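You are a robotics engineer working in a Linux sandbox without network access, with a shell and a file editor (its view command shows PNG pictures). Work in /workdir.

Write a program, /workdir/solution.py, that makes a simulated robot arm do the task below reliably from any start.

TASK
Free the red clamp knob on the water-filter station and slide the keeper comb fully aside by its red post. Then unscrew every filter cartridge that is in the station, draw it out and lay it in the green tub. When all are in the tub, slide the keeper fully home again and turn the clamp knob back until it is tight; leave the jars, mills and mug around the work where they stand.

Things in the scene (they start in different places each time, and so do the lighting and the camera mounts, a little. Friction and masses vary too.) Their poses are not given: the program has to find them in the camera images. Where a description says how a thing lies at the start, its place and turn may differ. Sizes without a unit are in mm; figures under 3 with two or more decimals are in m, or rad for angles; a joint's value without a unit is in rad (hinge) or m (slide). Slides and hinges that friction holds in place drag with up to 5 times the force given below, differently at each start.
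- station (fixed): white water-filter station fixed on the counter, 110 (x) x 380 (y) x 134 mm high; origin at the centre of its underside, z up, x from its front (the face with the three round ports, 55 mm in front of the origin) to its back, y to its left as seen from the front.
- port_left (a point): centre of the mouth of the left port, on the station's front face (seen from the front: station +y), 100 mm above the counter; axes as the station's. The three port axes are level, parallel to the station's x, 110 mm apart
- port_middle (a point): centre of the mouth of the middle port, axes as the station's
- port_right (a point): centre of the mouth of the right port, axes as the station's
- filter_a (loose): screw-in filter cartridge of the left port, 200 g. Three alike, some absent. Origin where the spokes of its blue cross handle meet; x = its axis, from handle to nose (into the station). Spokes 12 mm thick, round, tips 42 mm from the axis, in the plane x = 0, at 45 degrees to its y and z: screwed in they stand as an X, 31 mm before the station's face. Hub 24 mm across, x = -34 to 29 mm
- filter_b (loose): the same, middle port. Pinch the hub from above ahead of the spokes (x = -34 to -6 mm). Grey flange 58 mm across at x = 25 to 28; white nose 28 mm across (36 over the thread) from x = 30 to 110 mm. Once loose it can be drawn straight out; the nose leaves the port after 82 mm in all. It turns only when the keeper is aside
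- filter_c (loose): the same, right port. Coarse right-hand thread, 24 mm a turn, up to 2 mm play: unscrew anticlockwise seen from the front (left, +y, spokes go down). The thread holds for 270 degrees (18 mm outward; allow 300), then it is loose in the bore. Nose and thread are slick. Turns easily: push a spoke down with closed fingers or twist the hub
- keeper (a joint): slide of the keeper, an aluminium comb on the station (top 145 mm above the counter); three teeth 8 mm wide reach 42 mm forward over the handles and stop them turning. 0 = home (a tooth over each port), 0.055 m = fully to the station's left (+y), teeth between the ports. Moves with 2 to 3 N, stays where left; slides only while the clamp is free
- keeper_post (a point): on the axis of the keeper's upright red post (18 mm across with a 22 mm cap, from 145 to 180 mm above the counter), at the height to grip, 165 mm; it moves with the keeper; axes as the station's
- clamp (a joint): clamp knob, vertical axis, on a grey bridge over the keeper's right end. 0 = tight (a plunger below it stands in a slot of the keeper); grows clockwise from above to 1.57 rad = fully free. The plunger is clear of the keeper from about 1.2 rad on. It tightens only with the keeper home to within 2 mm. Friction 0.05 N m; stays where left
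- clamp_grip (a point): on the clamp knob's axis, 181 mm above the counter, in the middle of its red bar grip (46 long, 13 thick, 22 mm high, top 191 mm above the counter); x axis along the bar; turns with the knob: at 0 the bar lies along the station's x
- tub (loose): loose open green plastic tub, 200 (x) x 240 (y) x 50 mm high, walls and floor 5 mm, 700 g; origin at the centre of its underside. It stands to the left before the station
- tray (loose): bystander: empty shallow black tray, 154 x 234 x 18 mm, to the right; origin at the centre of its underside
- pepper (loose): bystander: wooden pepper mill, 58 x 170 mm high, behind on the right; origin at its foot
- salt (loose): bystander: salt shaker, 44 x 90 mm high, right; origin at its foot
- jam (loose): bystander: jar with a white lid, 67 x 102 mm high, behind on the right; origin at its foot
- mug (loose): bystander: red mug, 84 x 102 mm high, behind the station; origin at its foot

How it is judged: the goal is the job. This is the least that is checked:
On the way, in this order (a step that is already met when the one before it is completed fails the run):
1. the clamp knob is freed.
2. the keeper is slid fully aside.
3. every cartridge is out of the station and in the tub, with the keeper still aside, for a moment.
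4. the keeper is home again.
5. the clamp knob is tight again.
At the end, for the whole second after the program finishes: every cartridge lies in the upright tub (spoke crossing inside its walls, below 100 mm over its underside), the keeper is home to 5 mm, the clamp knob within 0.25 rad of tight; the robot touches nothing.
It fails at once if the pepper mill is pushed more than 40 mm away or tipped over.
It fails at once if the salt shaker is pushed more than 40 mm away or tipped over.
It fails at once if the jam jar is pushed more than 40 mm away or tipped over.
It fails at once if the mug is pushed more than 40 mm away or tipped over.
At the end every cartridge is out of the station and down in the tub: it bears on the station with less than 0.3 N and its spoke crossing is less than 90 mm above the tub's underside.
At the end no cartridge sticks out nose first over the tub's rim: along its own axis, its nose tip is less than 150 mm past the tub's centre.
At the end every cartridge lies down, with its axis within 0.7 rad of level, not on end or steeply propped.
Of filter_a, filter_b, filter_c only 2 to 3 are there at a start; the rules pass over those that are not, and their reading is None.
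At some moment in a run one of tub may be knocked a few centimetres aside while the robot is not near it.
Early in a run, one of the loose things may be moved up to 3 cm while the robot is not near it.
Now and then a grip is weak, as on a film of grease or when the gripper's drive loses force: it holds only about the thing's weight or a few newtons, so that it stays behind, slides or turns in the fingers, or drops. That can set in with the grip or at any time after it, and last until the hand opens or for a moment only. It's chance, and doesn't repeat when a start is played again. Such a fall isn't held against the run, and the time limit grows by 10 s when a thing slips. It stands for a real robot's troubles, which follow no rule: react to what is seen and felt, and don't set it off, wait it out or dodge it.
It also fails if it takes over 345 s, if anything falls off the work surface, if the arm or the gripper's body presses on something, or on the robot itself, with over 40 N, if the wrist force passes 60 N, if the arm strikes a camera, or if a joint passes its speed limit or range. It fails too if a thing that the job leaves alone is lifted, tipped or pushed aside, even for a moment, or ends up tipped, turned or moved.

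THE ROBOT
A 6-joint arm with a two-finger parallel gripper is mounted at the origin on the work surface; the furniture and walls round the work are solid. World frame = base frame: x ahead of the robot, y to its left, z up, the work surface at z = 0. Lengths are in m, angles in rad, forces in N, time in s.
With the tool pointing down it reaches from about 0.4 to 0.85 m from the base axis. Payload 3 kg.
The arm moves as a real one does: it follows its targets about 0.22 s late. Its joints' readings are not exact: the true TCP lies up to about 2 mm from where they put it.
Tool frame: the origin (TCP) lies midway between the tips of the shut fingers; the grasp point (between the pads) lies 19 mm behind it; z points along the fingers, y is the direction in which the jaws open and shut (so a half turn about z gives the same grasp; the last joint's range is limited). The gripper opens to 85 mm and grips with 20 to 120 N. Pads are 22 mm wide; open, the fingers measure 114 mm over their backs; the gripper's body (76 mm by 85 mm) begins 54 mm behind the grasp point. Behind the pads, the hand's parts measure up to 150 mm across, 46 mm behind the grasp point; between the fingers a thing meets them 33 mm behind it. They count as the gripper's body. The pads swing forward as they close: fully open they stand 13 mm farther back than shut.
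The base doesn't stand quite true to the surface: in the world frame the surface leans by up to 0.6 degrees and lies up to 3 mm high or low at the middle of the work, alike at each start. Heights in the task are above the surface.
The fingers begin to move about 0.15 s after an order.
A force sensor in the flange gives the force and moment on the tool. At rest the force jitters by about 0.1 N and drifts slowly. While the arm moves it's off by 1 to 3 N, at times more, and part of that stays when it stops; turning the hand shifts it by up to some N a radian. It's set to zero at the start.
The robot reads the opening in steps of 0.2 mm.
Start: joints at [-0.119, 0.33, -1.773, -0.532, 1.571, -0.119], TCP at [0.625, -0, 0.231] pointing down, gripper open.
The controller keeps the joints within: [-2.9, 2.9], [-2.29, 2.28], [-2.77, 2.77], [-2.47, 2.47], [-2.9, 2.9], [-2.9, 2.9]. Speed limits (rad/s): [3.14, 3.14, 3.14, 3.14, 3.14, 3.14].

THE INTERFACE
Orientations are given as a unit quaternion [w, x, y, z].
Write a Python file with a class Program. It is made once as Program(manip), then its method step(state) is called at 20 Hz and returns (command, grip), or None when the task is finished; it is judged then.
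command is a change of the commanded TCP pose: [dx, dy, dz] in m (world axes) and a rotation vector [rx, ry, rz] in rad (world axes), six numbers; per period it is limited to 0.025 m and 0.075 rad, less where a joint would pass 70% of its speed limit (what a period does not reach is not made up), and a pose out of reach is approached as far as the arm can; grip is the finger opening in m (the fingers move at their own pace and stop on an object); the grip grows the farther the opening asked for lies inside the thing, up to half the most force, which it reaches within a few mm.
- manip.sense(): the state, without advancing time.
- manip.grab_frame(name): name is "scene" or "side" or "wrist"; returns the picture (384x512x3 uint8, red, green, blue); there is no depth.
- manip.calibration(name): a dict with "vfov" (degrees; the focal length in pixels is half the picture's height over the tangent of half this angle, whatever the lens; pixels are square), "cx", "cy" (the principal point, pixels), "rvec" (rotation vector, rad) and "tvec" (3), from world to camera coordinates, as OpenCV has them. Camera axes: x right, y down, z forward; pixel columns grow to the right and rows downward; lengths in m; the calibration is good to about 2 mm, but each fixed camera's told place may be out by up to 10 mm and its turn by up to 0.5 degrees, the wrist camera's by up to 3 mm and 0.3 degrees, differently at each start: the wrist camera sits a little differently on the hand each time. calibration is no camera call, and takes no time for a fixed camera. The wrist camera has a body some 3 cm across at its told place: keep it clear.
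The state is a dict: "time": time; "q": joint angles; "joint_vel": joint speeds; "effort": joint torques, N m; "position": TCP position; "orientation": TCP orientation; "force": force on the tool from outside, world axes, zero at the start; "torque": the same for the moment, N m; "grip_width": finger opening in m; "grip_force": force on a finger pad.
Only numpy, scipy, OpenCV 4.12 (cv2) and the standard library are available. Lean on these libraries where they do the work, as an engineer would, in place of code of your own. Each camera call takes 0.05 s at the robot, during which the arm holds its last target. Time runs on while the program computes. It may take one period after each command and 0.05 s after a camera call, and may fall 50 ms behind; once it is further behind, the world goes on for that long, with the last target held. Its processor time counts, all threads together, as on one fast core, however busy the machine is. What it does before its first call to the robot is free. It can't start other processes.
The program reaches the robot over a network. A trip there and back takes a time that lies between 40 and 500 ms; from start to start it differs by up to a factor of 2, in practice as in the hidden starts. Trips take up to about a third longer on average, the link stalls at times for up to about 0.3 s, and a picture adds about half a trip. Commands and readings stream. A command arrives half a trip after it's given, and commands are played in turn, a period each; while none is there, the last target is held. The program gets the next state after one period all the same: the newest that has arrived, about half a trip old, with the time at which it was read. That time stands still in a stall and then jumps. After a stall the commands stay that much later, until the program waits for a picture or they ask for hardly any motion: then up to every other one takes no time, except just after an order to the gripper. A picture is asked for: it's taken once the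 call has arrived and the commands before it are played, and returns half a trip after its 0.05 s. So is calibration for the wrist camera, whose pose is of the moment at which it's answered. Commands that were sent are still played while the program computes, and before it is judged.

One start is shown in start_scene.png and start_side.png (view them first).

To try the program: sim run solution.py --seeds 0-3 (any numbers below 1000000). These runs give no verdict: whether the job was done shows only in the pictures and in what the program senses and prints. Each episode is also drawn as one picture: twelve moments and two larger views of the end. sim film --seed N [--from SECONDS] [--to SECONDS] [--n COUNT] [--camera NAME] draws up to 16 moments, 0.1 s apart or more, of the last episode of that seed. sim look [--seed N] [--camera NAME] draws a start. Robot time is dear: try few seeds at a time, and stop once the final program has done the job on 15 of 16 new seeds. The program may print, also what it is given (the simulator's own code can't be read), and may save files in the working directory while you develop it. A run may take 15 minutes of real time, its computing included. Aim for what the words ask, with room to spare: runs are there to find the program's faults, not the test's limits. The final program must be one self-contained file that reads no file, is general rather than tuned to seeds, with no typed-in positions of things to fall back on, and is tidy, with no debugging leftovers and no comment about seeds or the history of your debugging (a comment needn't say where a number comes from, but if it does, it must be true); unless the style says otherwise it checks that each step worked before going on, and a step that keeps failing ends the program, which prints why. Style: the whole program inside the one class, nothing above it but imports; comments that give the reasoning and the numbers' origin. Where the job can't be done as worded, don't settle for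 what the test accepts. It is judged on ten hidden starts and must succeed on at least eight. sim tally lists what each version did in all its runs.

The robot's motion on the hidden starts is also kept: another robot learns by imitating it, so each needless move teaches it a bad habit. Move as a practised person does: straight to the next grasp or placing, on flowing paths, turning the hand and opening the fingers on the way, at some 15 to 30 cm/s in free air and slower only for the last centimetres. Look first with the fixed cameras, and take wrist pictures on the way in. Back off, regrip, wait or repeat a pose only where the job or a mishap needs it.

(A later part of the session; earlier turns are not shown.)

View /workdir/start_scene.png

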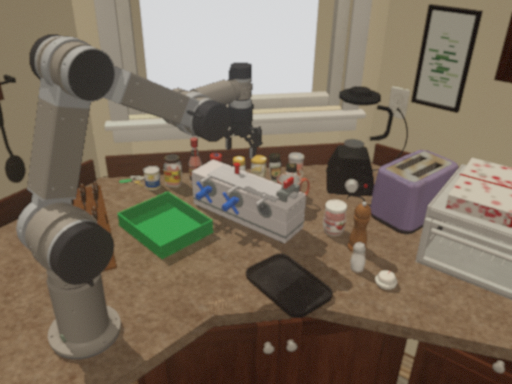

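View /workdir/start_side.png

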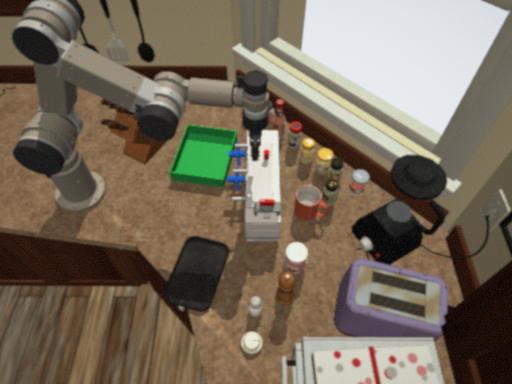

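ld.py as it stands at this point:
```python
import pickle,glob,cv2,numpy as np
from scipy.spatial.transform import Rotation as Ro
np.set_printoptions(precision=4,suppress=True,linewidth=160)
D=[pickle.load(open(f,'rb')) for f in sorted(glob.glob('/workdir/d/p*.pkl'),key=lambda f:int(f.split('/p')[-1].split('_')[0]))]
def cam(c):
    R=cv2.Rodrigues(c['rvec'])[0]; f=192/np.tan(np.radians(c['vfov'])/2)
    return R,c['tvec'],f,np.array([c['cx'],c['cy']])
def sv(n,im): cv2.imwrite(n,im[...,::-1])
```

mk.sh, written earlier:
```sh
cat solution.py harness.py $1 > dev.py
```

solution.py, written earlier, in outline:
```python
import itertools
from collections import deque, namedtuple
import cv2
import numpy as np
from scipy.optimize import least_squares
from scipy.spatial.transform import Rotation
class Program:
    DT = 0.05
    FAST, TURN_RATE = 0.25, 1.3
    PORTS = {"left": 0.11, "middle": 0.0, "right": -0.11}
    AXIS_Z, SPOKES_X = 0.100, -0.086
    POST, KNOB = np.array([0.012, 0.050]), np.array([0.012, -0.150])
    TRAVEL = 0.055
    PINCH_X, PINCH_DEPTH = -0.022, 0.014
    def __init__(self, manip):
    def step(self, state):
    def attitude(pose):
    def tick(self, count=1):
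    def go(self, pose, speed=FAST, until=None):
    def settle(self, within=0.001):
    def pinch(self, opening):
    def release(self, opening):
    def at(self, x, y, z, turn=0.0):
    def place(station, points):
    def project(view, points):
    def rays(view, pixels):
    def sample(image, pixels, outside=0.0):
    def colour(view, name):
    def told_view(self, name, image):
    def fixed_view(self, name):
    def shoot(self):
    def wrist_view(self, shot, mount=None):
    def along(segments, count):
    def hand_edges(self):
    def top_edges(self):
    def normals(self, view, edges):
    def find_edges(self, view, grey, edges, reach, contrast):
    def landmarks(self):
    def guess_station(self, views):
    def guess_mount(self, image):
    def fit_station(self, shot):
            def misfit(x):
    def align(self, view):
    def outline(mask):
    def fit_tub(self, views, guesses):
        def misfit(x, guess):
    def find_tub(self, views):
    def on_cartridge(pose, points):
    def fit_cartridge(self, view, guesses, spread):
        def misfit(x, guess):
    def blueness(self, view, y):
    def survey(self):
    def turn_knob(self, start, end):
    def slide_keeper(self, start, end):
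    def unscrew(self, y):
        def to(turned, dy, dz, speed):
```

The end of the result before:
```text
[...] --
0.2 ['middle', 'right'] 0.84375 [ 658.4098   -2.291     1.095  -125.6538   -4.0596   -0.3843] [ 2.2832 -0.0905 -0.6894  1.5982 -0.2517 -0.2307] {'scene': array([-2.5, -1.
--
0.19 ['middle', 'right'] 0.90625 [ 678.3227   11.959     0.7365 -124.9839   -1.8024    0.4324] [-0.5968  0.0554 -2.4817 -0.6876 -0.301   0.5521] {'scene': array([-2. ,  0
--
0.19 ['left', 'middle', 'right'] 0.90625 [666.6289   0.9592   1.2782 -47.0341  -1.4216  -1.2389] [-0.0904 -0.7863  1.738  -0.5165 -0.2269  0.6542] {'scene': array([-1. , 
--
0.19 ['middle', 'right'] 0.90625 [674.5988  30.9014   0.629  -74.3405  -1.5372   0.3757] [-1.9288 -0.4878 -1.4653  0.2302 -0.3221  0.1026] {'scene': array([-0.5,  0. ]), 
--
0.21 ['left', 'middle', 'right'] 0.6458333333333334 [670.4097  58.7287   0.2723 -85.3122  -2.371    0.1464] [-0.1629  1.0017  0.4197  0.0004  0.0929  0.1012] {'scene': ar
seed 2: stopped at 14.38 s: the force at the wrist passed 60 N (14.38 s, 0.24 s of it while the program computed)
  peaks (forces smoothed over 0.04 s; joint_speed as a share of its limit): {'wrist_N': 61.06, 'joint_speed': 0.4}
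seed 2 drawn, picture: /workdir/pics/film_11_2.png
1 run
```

```bash
cd /workdir; sim film --seed 2 --from 10.5 --to 14.4 --n 16 --camera wrist
```

View /workdir/pics/film_11_2.png

```text
picture: /workdir/pics/part_0_2.png
```

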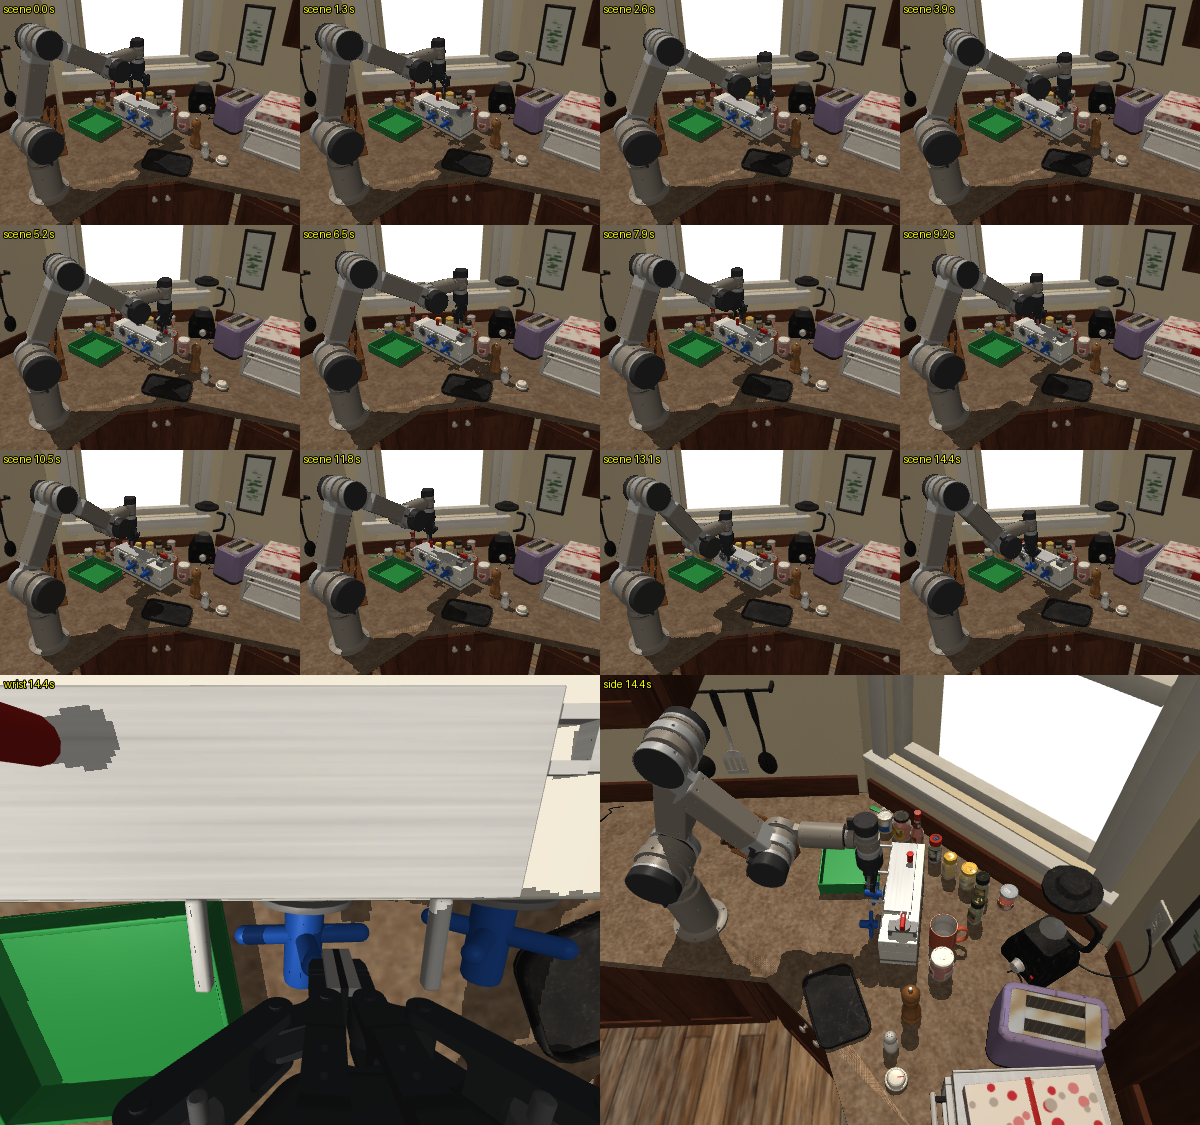

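View /workdir/pics/part_0_2.png

```bash
cd /workdir; sim film --seed 2 --from 13.0 --to 14.4 --n 12 --camera wrist
```

View /workdir/pics/part_1_2.png

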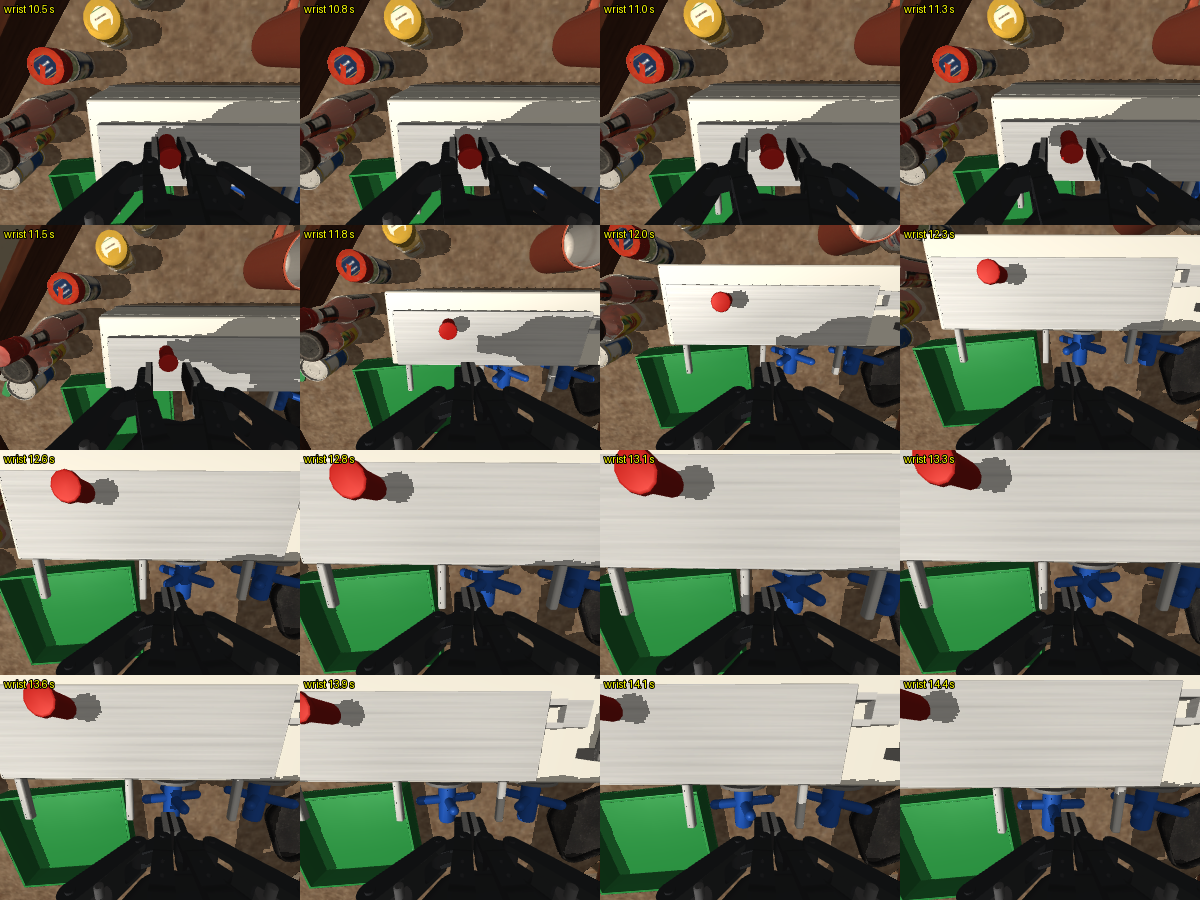

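```text
picture: /workdir/pics/part_1_2.png
```

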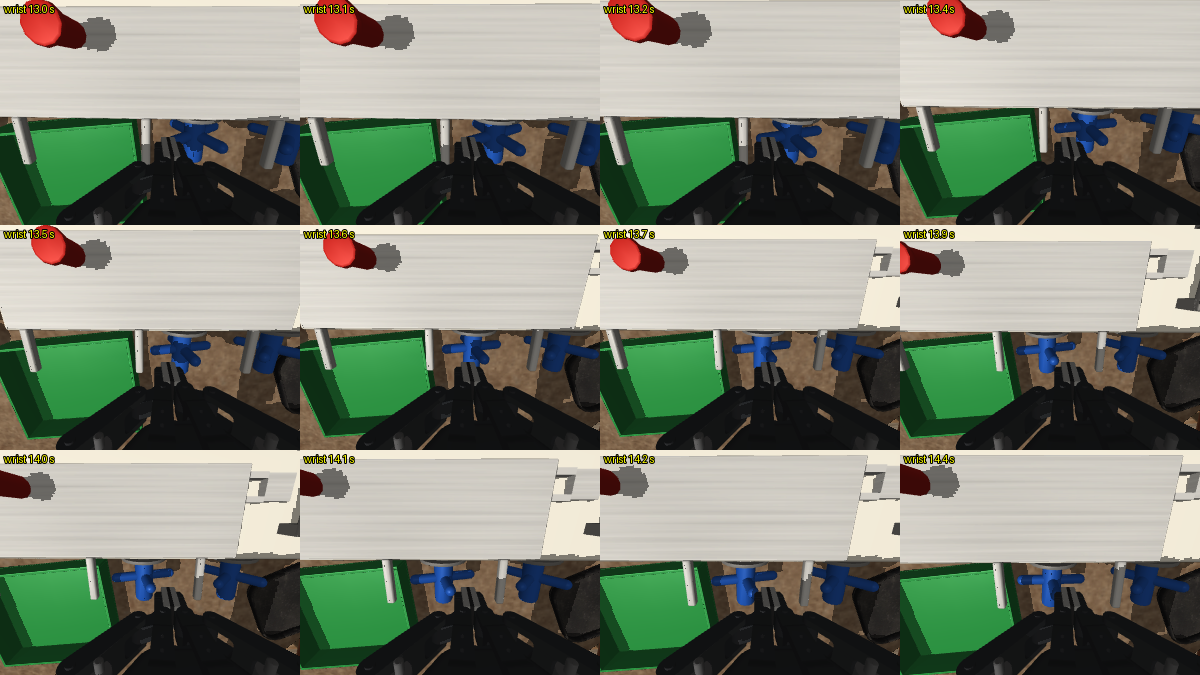

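```bash
cd /workdir; cat > harness.py <<'E'

import pickle as _pk
_Base=Program
class _M:
    def __init__(s,m,o): s.m=m;s.o=o
    def sense(s): return s.m.sense()
    def calibration(s,n): return s.m.calibration(n)
    def grab_frame(s,n):
        im=s.m.grab_frame(n); s.o._q.append(('pic',n,im,s.m.sense(),s.m.calibration(n) if n!='wrist' else None)); return im
class Program(_Base):
    def __init__(s,m):
        s._q=[]; s._f=None; super().__init__(_M(m,s))
    def _where(s):
        g=s.script;L=[]
        while g is not None and getattr(g,'gi_frame',None) is not None:
            L.append(g.gi_frame.f_code.co_name); g=g.gi_yieldfrom
        return '/'.join(x for x in L[1:] if x not in('tick',))
    def step(s,st):
        r=super().step(st)
        if s._f is None:
            name='/workdir/d/r_%d_%d.pkl'%(round(s.station[0]*1000),round(s.station[1]*1000)); print(name); s._f=open(name,'wb')
            v={k:getattr(s,k,None) for k in('station','mount','tub','shift')}; v['lens']=tuple(s.lens); _pk.dump(v,s._f)
        s._q.append(('st',st,s.sent.copy(),s.grip,s._where()))
        for x in s._q: _pk.dump(x,s._f)
        s._q.clear(); s._f.flush()
        return r
E
cat > rd.py <<'E'
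from ld import *
import os,sys
from solution import Program
def load(f=None):
    f=f or max(glob.glob('/workdir/d/r_*.pkl'),key=os.path.getmtime); h=open(f,'rb'); v=pickle.load(h); S=[];P=[]
    try:
        while 1:
            x=pickle.load(h); (S if x[0]=='st' else P).append(x[1:])
    except (EOFError,pickle.UnpicklingError): pass
    p=Program(None); p.__dict__.update(v); p.lens=p.View(*v['lens']); return p,S,P
def view(p,pic):
    n,im,st,c=pic
    if n=='wrist': return p.wrist_view((im,Ro.from_quat(st['orientation'],scalar_first=True).as_matrix(),st['position']))
    R,t,f,cc=cam(c); return p.View(im,R,t,f,cc+p.shift[n])
def dump(p,S,a=0,b=999,k=1):
    Rs=Ro.from_rotvec([*p.station[4:6],0])*Ro.from_rotvec([0,0,p.station[3]]); Ri=Rs.inv()
    for st,sent,g,w in S[::k]:
        if a<=st['time']<=b: print('%6.2f'%st['time'],'p',(Ri.apply(st['position']-p.station[:3])*1000).round(1),'c',(Ri.apply(sent[:3]-p.station[:3])*1000).round(1),'F',Ri.apply(st['force']).round(1),'T',Ri.apply(st['torque']).round(2),'w %.1f/%.0f gf %.0f'%(st['grip_width']*1000,g*1000,st['grip_force']),w)
if __name__=='__main__':
    p,S,P=load(sys.argv[4] if len(sys.argv)>4 else None); dump(p,S,*[float(x) for x in sys.argv[1:3]],int(sys.argv[3]))
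E
cat > t1.py <<'E'
class Program(Program):
    def unscrew(self,y):
        self.grip=0
        def to(turned,dy,dz,speed,guard=True):
            x = self.SPOKES_X - 0.024 * min(turned, 270) / 360 - 0.002
            f0=self.state['force'].copy()
            hit=yield from self.go(self.at(x, y + dy / 1000, self.AXIS_Z + dz / 1000), speed, (lambda:np.linalg.norm(self.state['force']-f0)>10) if guard else None)
            if hit:
                print('hit',turned,dy,dz,self.state['force']-f0); self.goal[:3]=self.state['position']; self.trail.extend([self.goal.copy()]*7); yield from self.tick(10); look(turned)
            return hit
        def look(turned):
            guess = np.r_[self.at(self.SPOKES_X - 0.024 * min(turned, 270) / 360, y, self.AXIS_Z)[:4], 0, 0]
            pose = self.fit_cartridge(self.wrist_view(self.shoot()), [guess], np.array([.01, .002, .002, .03, .03, .5]))
            print(round(self.state['time'],1),turned,None if pose is None else np.r_[(pose-guess)[:3]*1000,np.degrees(pose-guess)[3:]].round(1))
        yield from to(0,20,100,.25,False)
        yield from to(0,22,40,.15,False)
        yield from to(45,30,6,.03)
        yield from self.settle(); yield from self.tick(5); look(45)
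        for t in (45,135,225):
            yield from to(t,28,56,.1,False)
            yield from self.settle(); look(t)
            yield from to(t,-30,56,.1,False)
            yield from self.settle()
            for a in ((t,-31,29),(t+30,2,25),(t+60,23,19),(t+90,30,6)):
                if (yield from to(*a,.03)): raise RuntimeError('hit')
            yield from self.settle()
        yield from to(315,30,45,.1,False)
E
sh mk.sh t1.py; sim run dev.py --seeds 2; python3 rd.py 0 13 2
```

```text
seed 2: ran (21.22 s, 0.23 s of it while the program computed)
  peaks (forces smoothed over 0.04 s; joint_speed as a share of its limit): {'wrist_N': 37.06, 'joint_speed': 0.4}
  printed:
    /workdir/d/r_658_-2.pkl
    hit 45 30 6 [-1.61167946  4.68131548  9.93669295]
    13.6 45 None
    14.8 45 None
    16.1 45 None
    hit 75 2 25 [-5.62558669 -5.7985217   6.83986332]
    19.7 75 [  4.5   3.7   1.9   7.3 -12.3   9.6]
    Stopped: hit
seed 2 drawn, picture: /workdir/pics/film_12_2.png
1 run
  0.00 p [-33.5  -2.7 229.6] c [-33.3  -3.1 229.6] F [0. 0. 0.] T [-0.  0.  0.] w 85.5/32 gf 0 turn_knob/go
  0.97 p [-33.5  -2.7 229.6] c [-31.5  -9.2 229. ] F [0.  0.1 0.1] T [-0. -0.  0.] w 85.5/32 gf 0 turn_knob/go
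  1.07 p [-33.5  -2.7 229.6] c [-26.3 -25.8 227.3] F [ 0.2 -0.3  0.2] T [-0.01 -0.   -0.01] w 85.5/32 gf 0 turn_knob/go
  1.16 p [-33.5  -2.7 229.6] c [-19.5 -48.  225.1] F [0.  0.1 0.2] T [0.02 0.   0.  ] w 79.9/32 gf 0 turn_knob/go
  1.27 p [-32.4  -8.8 229.8] c [-12.5 -70.7 222.9] F [-0.9  0.1  0.9] T [0.06 0.04 0.01] w 63.8/32 gf 0 turn_knob/go
  1.38 p [-27.7 -22.5 229.4] c [ -5.5 -93.3 220.6] F [ 0.4 -0.4 -0.7] T [0.03 0.02 0.01] w 49.1/32 gf 0 turn_knob/go
  1.48 p [-21.8 -40.7 227.1] c [   1.5 -116.   218.4] F [ 0.1  0.3 -1.9] T [ 0.02  0.   -0.  ] w 33.6/32 gf 0 turn_knob/go
  1.57 p [-15.7 -59.5 225. ] c [   7.8 -136.4  216. ] F [-0.9  0.7 -0. ] T [ 0.01  0.01 -0.  ] w 32.0/32 gf 0 turn_knob/go
  1.67 p [ -8.6 -81.  223.2] c [  11.3 -147.8  212.8] F [-1.3  0.2 -0.7] T [ 0.01 -0.01 -0.01] w 32.0/32 gf 0 turn_knob/go
  1.77 p [  -0.6 -104.7  221.5] c [  12.  -150.   208.9] F [-0.1 -0.7  0.2] T [-0.02 -0.01 -0.  ] w 32.0/32 gf 0 turn_knob/go
  1.87 p [   5.2 -123.   219.6] c [  12.  -150.   203.3] F [ 0.5 -1.7  0. ] T [-0.06 -0.01 -0.  ] w 32.0/32 gf 0 turn_knob/go
  1.98 p [   9.1 -137.7  215.6] c [  12.  -150.   194.9] F [-0.3 -0.6 -0.6] T [-0.04 -0.02  0.  ] w 32.0/32 gf 0 turn_knob/go
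  2.07 p [   9.6 -143.9  210.4] c [  12.  -150.   185.2] F [ 0.6 -1.1 -0.1] T [-0.04 -0.02 -0.  ] w 32.0/32 gf 0 turn_knob/settle
  2.17 p [  11.3 -147.4  205.8] c [  12.  -150.   177.9] F [-0.3 -0.6  0.4] T [-0.01  0.    0.  ] w 32.0/32 gf 0 turn_knob/settle
  2.27 p [  14.5 -149.5  201.4] c [  12.  -150.   175.2] F [ 0.5 -0.5  1. ] T [-0.01 -0.02 -0.  ] w 32.0/32 gf 0 turn_knob/settle
  2.37 p [  14.  -149.9  192.8] c [  12. -150.  175.] F [-0.3 -0.   0.1] T [-0.    0.    0.01] w 32.0/32 gf 0 turn_knob/settle
  2.47 p [  13.3 -150.   184.8] c [  12. -150.  175.] F [-0.1 -0.6 -0.8] T [ 0.01  0.   -0.  ] w 32.0/32 gf 0 turn_knob/settle
  2.58 p [  12.8 -150.   179.7] c [  12. -150.  175.] F [-0.  -0.1  0.6] T [0.   0.01 0.  ] w 32.0/32 gf 0 turn_knob/settle
  2.66 p [  12.6 -150.   177.8] c [  12. -150.  175.] F [-0.3 -0.4 -0.1] T [-0.    0.    0.01] w 32.0/32 gf 0 turn_knob/settle
  2.77 p [  12.5 -150.   176.5] c [  12. -150.  175.] F [ 0.4 -0.   0.4] T [-0.01  0.01  0.  ] w 32.0/10 gf 0 turn_knob/pinch
  2.88 p [  12.4 -150.   176.1] c [  12. -150.  175.] F [ 0.1 -0.4  0.1] T [0.01 0.   0.01] w 32.0/10 gf 0 turn_knob/pinch
  2.98 p [  12.4 -150.   175.8] c [  12. -150.  175.] F [ 0.2 -0.3  0.3] T [0. 0. 0.] w 32.0/10 gf 0 turn_knob/pinch
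  3.08 p [  12.3 -150.   175.7] c [  12. -150.  175.] F [ 0.2 -0.6  0.1] T [ 0.01  0.01 -0.  ] w 24.9/10 gf 0 turn_knob/pinch
  3.17 p [  12.4 -149.7  175.8] c [  12. -150.  175.] F [-6.1  4.2 12. ] T [0.79 1.34 0.03] w 11.8/10 gf 45 turn_knob/pinch
  3.27 p [  12.5 -149.7  175.8] c [  12. -150.  175.] F [-10.5   2.4  11.7] T [0.6  2.07 0.05] w 11.6/10 gf 60 turn_knob/go
  3.38 p [  12.5 -149.7  175.8] c [  12. -150.  175.] F [-10.1   2.3  12.1] T [0.5  2.08 0.05] w 11.6/10 gf 60 turn_knob/go
  3.46 p [  12.5 -149.7  175.8] c [  12. -150.  175.] F [-9.9  2.3 11.8] T [0.55 2.07 0.06] w 11.6/10 gf 60 turn_knob/go
  3.58 p [  12.5 -149.7  175.8] c [  12. -150.  175.] F [-10.    2.6  12.2] T [0.53 2.08 0.08] w 11.6/10 gf 60 turn_knob/go
  3.67 p [  12.5 -149.7  175.8] c [  12. -150.  175.] F [-10.7   1.8  12. ] T [0.53 2.07 0.09] w 11.6/10 gf 60 turn_knob/go
  3.77 p [  12.5 -149.7  175.8] c [  12. -150.  175.] F [-11.2   3.1  12.3] T [0.5  2.1  0.09] w 11.6/10 gf 60 turn_knob/go
  3.87 p [  12.4 -149.7  175.8] c [  12. -150.  175.] F [-10.8   2.1  12.6] T [0.5  2.12 0.1 ] w 11.6/10 gf 60 turn_knob/go
  3.97 p [  12.5 -149.7  175.8] c [  12. -150.  175.] F [-10.7   2.6  11.8] T [0.51 2.16 0.1 ] w 11.6/10 gf 60 turn_knob/go
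  4.08 p [  12.4 -149.7  175.8] c [  12. -150.  175.] F [-10.2   2.2  11.8] T [0.49 2.21 0.1 ] w 11.6/10 gf 60 turn_knob/go
  4.17 p [  12.4 -149.7  175.8] c [  12. -150.  175.] F [-13.2   2.3  12.4] T [0.5  2.23 0.1 ] w 11.6/10 gf 60 turn_knob/go
  4.28 p [  12.4 -149.7  175.8] c [  12. -150.  175.] F [-11.5   2.6  12.7] T [0.52 2.27 0.1 ] w 11.6/10 gf 60 turn_knob/go
  4.38 p [  12.4 -149.7  175.8] c [  12. -150.  175.] F [-12.8   2.3  12.4] T [0.54 2.3  0.11] w 11.6/10 gf 60 turn_knob/go
  4.46 p [  12.4 -149.7  175.8] c [  12. -150.  175.] F [-12.9   3.   12.7] T [0.56 2.31 0.11] w 11.6/10 gf 60 turn_knob/go
  4.58 p [  12.4 -149.7  175.8] c [  12. -150.  175.] F [-12.6   3.5  12.8] T [0.59 2.33 0.1 ] w 11.6/10 gf 60 turn_knob
  4.67 p [  12.4 -149.7  175.8] c [  12. -150.  175.] F [-12.7   2.5  13.3] T [0.62 2.33 0.11] w 11.6/10 gf 60 turn_knob
  4.73 p [  12.4 -149.7  175.8] c [  12. -150.  175.] F [-11.9   2.9  13.5] T [0.63 2.32 0.11] w 11.6/10 gf 60 turn_knob
  4.73 p [  12.4 -149.7  175.8] c [  12. -150.  175.] F [-11.9   2.9  13.5] T [0.63 2.32 0.11] w 11.6/10 gf 60 turn_knob
  4.97 p [  12.5 -149.7  175.8] c [  12. -150.  175.] F [-13.1   2.8  12.2] T [0.67 2.27 0.09] w 11.6/10 gf 60 turn_knob
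  5.07 p [  12.5 -149.7  175.8] c [  12. -150.  175.] F [-13.2   2.8  11.9] T [0.68 2.25 0.1 ] w 11.6/10 gf 60 turn_knob
  5.16 p [  12.5 -149.7  175.8] c [  12. -150.  175.] F [-13.1   2.9  12.6] T [0.67 2.24 0.09] w 11.6/36 gf 60 turn_knob/release
  5.28 p [  12.5 -149.7  175.8] c [  12. -150.  175.] F [-13.    2.9  12.6] T [0.67 2.24 0.09] w 11.6/36 gf 60 turn_knob/release
  5.37 p [  12.5 -149.7  175.8] c [  12. -150.  175.] F [-13.3   3.3  12.2] T [0.67 2.24 0.09] w 11.6/36 gf 60 turn_knob/release
  5.46 p [  12.4 -149.7  175.7] c [  12.  -150.   176.3] F [-2.4 -0.7 -0.5] T [ 0.03 -0.    0.02] w 19.9/36 gf 0 turn_knob/go
  5.55 p [  12.4 -149.7  175.8] c [  12.  -150.   182.7] F [-2.5 -1.3  0.1] T [ 0.03 -0.01  0.02] w 33.6/36 gf 0 turn_knob/go
  5.66 p [  12.4 -149.7  175.8] c [  12.  -150.   194.3] F [-2.3 -1.1  0.5] T [ 0.01 -0.01  0.02] w 36.0/36 gf 0 turn_knob/go
  5.76 p [  12.4 -149.7  175.8] c [  12.  -149.7  206.9] F [-2.3 -0.9  0.6] T [ 0.02 -0.02  0.02] w 36.0/40 gf 0 slide_keeper/go
  5.86 p [  11.  -149.4  174.9] c [  12.  -145.4  216.1] F [-1.9 -2.1 -0.3] T [ 0.01 -0.04  0.02] w 36.0/40 gf 0 slide_keeper/go
  5.96 p [   9.8 -149.2  180.9] c [  12.  -133.7  218.9] F [-3.1 -0.7 -1.2] T [ 0.01 -0.01  0.02] w 36.0/40 gf 0 slide_keeper/go
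  6.08 p [  11.3 -149.5  195.9] c [  12.  -118.   218.4] F [-2.9 -1.1  0.9] T [-0.   -0.02  0.01] w 39.1/40 gf 0 slide_keeper/go
  6.17 p [  11.6 -149.6  206.9] c [  12.  -102.   217.6] F [-2.  -0.8  0.6] T [-0.01 -0.03  0.01] w 40.0/40 gf 0 slide_keeper/go
  6.28 p [  11.6 -144.   213.1] c [ 12.  -86.  216.8] F [-1.8 -3.4 -0.1] T [-0.02 -0.02  0.02] w 40.0/40 gf 0 slide_keeper/go
  6.37 p [  11.7 -133.6  215.6] c [ 12. -70. 216.] F [-2.3 -0.  -0. ] T [-0.01 -0.01  0.03] w 40.0/40 gf 0 slide_keeper/go
  6.47 p [  12.5 -118.7  217.4] c [ 12.  -54.  215.2] F [-1.1 -0.9  0.5] T [ 0.01 -0.02  0.03] w 40.0/40 gf 0 slide_keeper/go
  6.57 p [  13.2 -104.9  218.1] c [ 12.  -38.  214.4] F [-0.4 -1.2 -0.7] T [-0.   -0.01  0.02] w 40.0/40 gf 0 slide_keeper/go
  6.67 p [ 13.6 -89.3 218.2] c [ 12.  -22.  213.6] F [-2.2 -2.6 -1.2] T [ 0.01 -0.01  0.01] w 40.0/40 gf 0 slide_keeper/go
  6.77 p [ 13.6 -73.4 218.3] c [ 12.   -6.  212.8] F [ 0.5 -0.6 -0.5] T [ 0.02 -0.01  0.01] w 40.0/40 gf 0 slide_keeper/go
  6.87 p [ 13.2 -57.4 218.3] c [ 12.  10. 212.] F [-0.2 -1.3  1.2] T [ 0.01 -0.01  0.01] w 40.0/40 gf 0 slide_keeper/go
  6.96 p [ 12.6 -42.7 218.4] c [ 12.   26.  211.2] F [-0.4 -1.1  0.2] T [ 0.02 -0.01  0.  ] w 40.0/40 gf 0 slide_keeper/go
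  7.07 p [ 11.5 -25.4 217.3] c [ 12.   40.4 210. ] F [-1.2 -1.1 -0.4] T [ 0.02  0.   -0.  ] w 40.0/40 gf 0 slide_keeper/go
  7.16 p [ 11.6 -10.7 216.6] c [ 12.   48.4 207.1] F [ 0.2 -1.5  0.9] T [0.01 0.   0.  ] w 40.0/40 gf 0 slide_keeper/go
  7.27 p [ 11.8   6.4 215.9] c [ 12.   50.  201.9] F [-0.2 -2.   1.6] T [ 0.02 -0.01  0.  ] w 40.0/40 gf 0 slide_keeper/go
  7.37 p [ 11.9  21.1 214.7] c [ 12.   50.  193.6] F [-0.8 -0.4  0.4] T [ 0.02 -0.01  0.01] w 40.0/40 gf 0 slide_keeper/go
  7.47 p [ 11.3  32.3 212. ] c [ 12.   50.  182.8] F [ 0.1 -0.5  0.1] T [0.04 0.01 0.  ] w 40.0/40 gf 0 slide_keeper/go
  7.58 p [ 12.1  39.1 208.7] c [ 12.   50.  171.2] F [ 0.5 -0.7  0.6] T [ 0.01  0.02 -0.  ] w 40.0/40 gf 0 slide_keeper/go
  7.67 p [ 14.8  43.  205.2] c [ 12.   50.  160.9] F [ 0.8 -0.3  1.4] T [ 0.01 -0.03 -0.  ] w 40.0/40 gf 0 slide_keeper/settle
  7.78 p [ 14.6  46.2 194. ] c [ 12.   50.  155.1] F [-0.6  0.7 -0.4] T [0.01 0.01 0.  ] w 40.0/40 gf 0 slide_keeper/settle
  7.88 p [ 13.7  48.  181.7] c [ 12.  50. 154.] F [-0.5 -1.2  0.2] T [ 0.01 -0.   -0.  ] w 40.0/40 gf 0 slide_keeper/settle
  7.97 p [ 13.2  49.  171.4] c [ 12.  50. 154.] F [ 0.3 -0.9  0.2] T [-0.    0.01  0.  ] w 40.0/40 gf 0 slide_keeper/settle
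  8.07 p [ 12.7  49.6 162.6] c [ 12.  50. 154.] F [-0.8 -0.1  1.1] T [-0.01  0.   -0.  ] w 40.0/40 gf 0 slide_keeper/settle
  8.18 p [ 12.5  49.9 158.3] c [ 12.  50. 154.] F [-0.1 -0.8 -0.2] T [ 0.01  0.   -0.  ] w 40.0/40 gf 0 slide_keeper/settle
  8.28 p [ 12.4  50.  156.3] c [ 12.  50. 154.] F [-0.3 -0.8  0.1] T [-0.  0. -0.] w 40.0/40 gf 0 slide_keeper/settle
  8.36 p [ 12.4  50.  155.5] c [ 12.  50. 154.] F [-0.4 -0.4 -0.1] T [-0. -0. -0.] w 40.0/15 gf 0 slide_keeper/pinch
  8.47 p [ 12.3  50.1 155. ] c [ 12.  50. 154.] F [ 0.6 -0.4  0.2] T [-0.01  0.01  0.  ] w 40.0/15 gf 0 slide_keeper/pinch
  8.57 p [ 12.3  50.1 154.8] c [ 12.  50. 154.] F [ 0.4 -0.7  0.1] T [ 0. -0.  0.] w 40.0/15 gf 0 slide_keeper/pinch
  8.66 p [ 12.3  50.1 154.7] c [ 12.  50. 154.] F [ 0.3 -0.7 -0. ] T [0.01 0.01 0.01] w 31.7/15 gf 0 slide_keeper/pinch
  8.76 p [ 12.3  50.6 154.8] c [ 12.  50. 154.] F [-2.2  2.7  5.5] T [ 0.6   0.43 -0.01] w 19.4/15 gf 60 slide_keeper/pinch
  8.87 p [ 12.4  50.6 154.9] c [ 12.   50.1 154. ] F [-2.5  2.3  5.2] T [0.56 0.55 0.01] w 19.4/15 gf 60 slide_keeper/go
  8.97 p [ 12.4  50.6 154.9] c [ 12.   52.2 154. ] F [-2.6  2.1  4.8] T [0.55 0.55 0.  ] w 19.4/15 gf 60 slide_keeper/go
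  9.07 p [ 12.4  50.6 154.9] c [ 12.   57.7 154. ] F [-2.9  2.1  5.1] T [0.55 0.54 0.01] w 19.4/15 gf 60 slide_keeper/go
  9.17 p [ 12.4  50.6 154.9] c [ 12.   65.1 154. ] F [-2.7  2.2  5. ] T [0.55 0.55 0.01] w 19.4/15 gf 60 slide_keeper/go
  9.27 p [ 12.3  50.7 154.8] c [ 12.   72.6 154. ] F [-1.1 -4.2  7.7] T [-0.43  0.34 -0.  ] w 19.4/15 gf 60 slide_keeper/go
  9.37 p [ 12.1  52.1 154.5] c [ 12.   80.2 154. ] F [11.4 -9.3 24. ] T [-1.47 -2.   -0.03] w 19.4/15 gf 62 slide_keeper/go
  9.47 p [ 12.2  57.5 154.6] c [ 12.   87.7 154. ] F [ 8.5 -9.8 19.9] T [-1.49 -1.39 -0.03] w 19.4/15 gf 61 slide_keeper/go
  9.57 p [ 12.3  64.2 154.6] c [ 12.   94.7 154. ] F [  2.  -10.4  19.1] T [-1.51 -0.31 -0.03] w 19.4/15 gf 61 slide_keeper/go
  9.62 p [ 12.4  67.2 154.7] c [ 12.   99.5 154. ] F [-1.1 -9.9 18.9] T [-1.51  0.14 -0.04] w 19.4/15 gf 61 slide_keeper/go
  9.78 p [ 12.5  79.  154.7] c [ 12. 102. 154.] F [ -5.1 -10.2  19.7] T [-1.49  0.87 -0.06] w 19.4/15 gf 61 slide_keeper/go
  9.86 p [ 12.5  84.6 154.7] c [ 12. 104. 154.] F [-4.6 -9.5 19.5] T [-1.47  0.88 -0.05] w 19.4/15 gf 61 slide_keeper
  9.97 p [ 12.5  90.9 154.7] c [ 12.  105.4 154. ] F [ -4.6 -10.4  20.7] T [-1.46  0.92 -0.04] w 19.4/15 gf 61 slide_keeper
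 10.07 p [ 12.5  94.7 154.7] c [ 12. 106. 154.] F [-5.4 -9.8 20.8] T [-1.46  0.93 -0.05] w 19.4/15 gf 61 slide_keeper
 10.16 p [ 12.5  97.6 154.7] c [ 12. 106. 154.] F [-5.6 -9.3 20.4] T [-1.45  0.95 -0.04] w 19.4/15 gf 61 slide_keeper
 10.27 p [ 12.5 100.1 154.7] c [ 12. 106. 154.] F [-5.4 -9.9 20.3] T [-1.45  0.97 -0.04] w 19.4/15 gf 61 slide_keeper
 10.37 p [ 12.5 101.6 154.8] c [ 12. 106. 154.] F [-5.7 -9.6 20.7] T [-1.44  0.97 -0.05] w 19.4/15 gf 61 slide_keeper
 10.47 p [ 12.5 102.5 154.8] c [ 12. 106. 154.] F [-5.8 -9.7 20.1] T [-1.44  0.98 -0.05] w 19.4/40 gf 61 slide_keeper/release
 10.57 p [ 12.5 102.8 154.8] c [ 12. 106. 154.] F [-5.8 -9.6 20.5] T [-1.44  1.   -0.04] w 19.4/40 gf 61 slide_keeper/release
 10.67 p [ 12.5 102.9 154.8] c [ 12. 106. 154.] F [-5.6 -9.4 20.4] T [-1.44  1.   -0.05] w 19.4/40 gf 61 slide_keeper/release
 10.77 p [ 12.2 103.2 154.1] c [ 12.  106.  154.3] F [ 0.1 -0.8 -0.1] T [0.02 0.01 0.01] w 24.0/40 gf 0 slide_keeper/go
 10.87 p [ 11.1 103.9 152.5] c [ 12.  105.9 159. ] F [-0.2 -0.9 -0.1] T [0.01 0.01 0.  ] w 38.8/40 gf 0 slide_keeper/go
 10.97 p [ 10.9 104.4 152.4] c [ 12.  105.7 171.7] F [ 0.5 -0.8  0.5] T [0.02 0.01 0.01] w 40.0/40 gf 0 slide_keeper/go
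 11.07 p [ 11.4 104.8 153.1] c [ 12.  105.4 188.9] F [-0.2 -1.1  0.2] T [ 0.01 -0.01  0.01] w 40.0/40 gf 0 slide_keeper/go
 11.18 p [ 10.8 105.2 153.9] c [ 10.2 103.6 204.3] F [ 0.  -0.5 -1.5] T [0.   0.01 0.01] w 40.0/0 gf 0 unscrew/to/go
 11.28 p [ 11.3 105.4 164.1] c [  1.1  95.8 211.6] F [-0.4  0.6  0.4] T [-0.01 -0.01  0.01] w 40.0/0 gf 0 unscrew/to/go
 11.38 p [ 11.6 105.4 178.6] c [-15.3  81.8 210.9] F [ 0.3 -1.8 -0.3] T [ 0.02 -0.03 -0.01] w 40.0/0 gf 0 unscrew/to/go
 11.47 p [  9.4 105.  191.1] c [-33.5  66.4 208.2] F [ 0.3 -0.7 -1.8] T [0.01 0.02 0.02] w 28.0/0 gf 0 unscrew/to/go
 11.57 p [  4.6 102.3 206.5] c [-51.6  50.9 205.5] F [1.7 0.5 0.9] T [ 0.06 -0.06  0.  ] w 11.8/0 gf 0 unscrew/to/go
 11.67 p [ -8.   93.1 208.6] c [-69.5  35.7 202.5] F [ 0.5  0.2 -1.2] T [ 0.03 -0.    0.01] w 0.3/0 gf 0 unscrew/to/go
 11.78 p [-24.6  78.7 208.5] c [-82.8  24.6 197. ] F [0.7 0.3 0.7] T [ 0.02 -0.01  0.  ] w 0.0/0 gf 0 unscrew/to/go
 11.88 p [-41.1  64.1 207.2] c [-87.7  20.7 186.5] F [ 1.  -0.7  0.6] T [-0.  0.  0.] w 0.0/0 gf 0 unscrew/to/go
 11.96 p [-54.9  51.9 205.2] c [-88.   20.9 173.3] F [ 0.  -0.1  1.4] T [-0.02  0.01  0.01] w 0.0/0 gf 0 unscrew/to/go
 12.07 p [-70.8  38.3 199.5] c [-88.   21.3 160. ] F [-0.1 -0.5 -0.1] T [-0.02  0.04  0.  ] w 0.0/0 gf 0 unscrew/to/go
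 12.17 p [-78.6  32.  191.9] c [-88.   21.8 147.7] F [ 0.6  0.4 -1.6] T [-0.01  0.01  0.  ] w 0.0/0 gf 0 unscrew/to/go
 12.25 p [-82.   29.1 186.4] c [-88.1  22.4 139.6] F [ 0.6 -0.6  0.8] T [-0.02  0.02  0.  ] w 0.0/0 gf 0 unscrew/to/go
 12.38 p [-84.2  27.4 173. ] c [-88.4  23.  135.8] F [-0.4 -0.3 -0.1] T [-0.01  0.01  0.  ] w 0.0/0 gf 0 unscrew/to/go
 12.47 p [-85.   27.1 161.4] c [-88.6  23.7 132.9] F [-0.1 -1.1 -0.1] T [0.   0.01 0.01] w 0.0/0 gf 0 unscrew/to/go
 12.57 p [-85.5  27.1 152.8] c [-88.9  24.3 130.1] F [ 0.4 -0.6 -0.4] T [ 0. -0. -0.] w 0.0/0 gf 0 unscrew/to/go
 12.67 p [-86.4  26.5 144.9] c [-89.1  25.  127.3] F [-0.  -0.8  0.3] T [0.   0.01 0.  ] w 0.0/0 gf 0 unscrew/to/go
 12.78 p [-87.4  25.7 138.4] c [-89.4  25.7 124.4] F [0.3 0.7 0.1] T [-0.01  0.    0.  ] w 0.0/0 gf 0 unscrew/to/go
 12.88 p [-87.9  25.3 134. ] c [-89.6  26.3 121.6] F [-0.4  0.2  0.4] T [-0.01  0.    0.  ] w 0.0/0 gf 0 unscrew/to/go
 12.97 p [-88.4  25.2 130.6] c [-89.9  27.  118.8] F [ 0.2 -0.4  0.4] T [ 0.   -0.   -0.01] w 0.0/0 gf 0 unscrew/to/go
```

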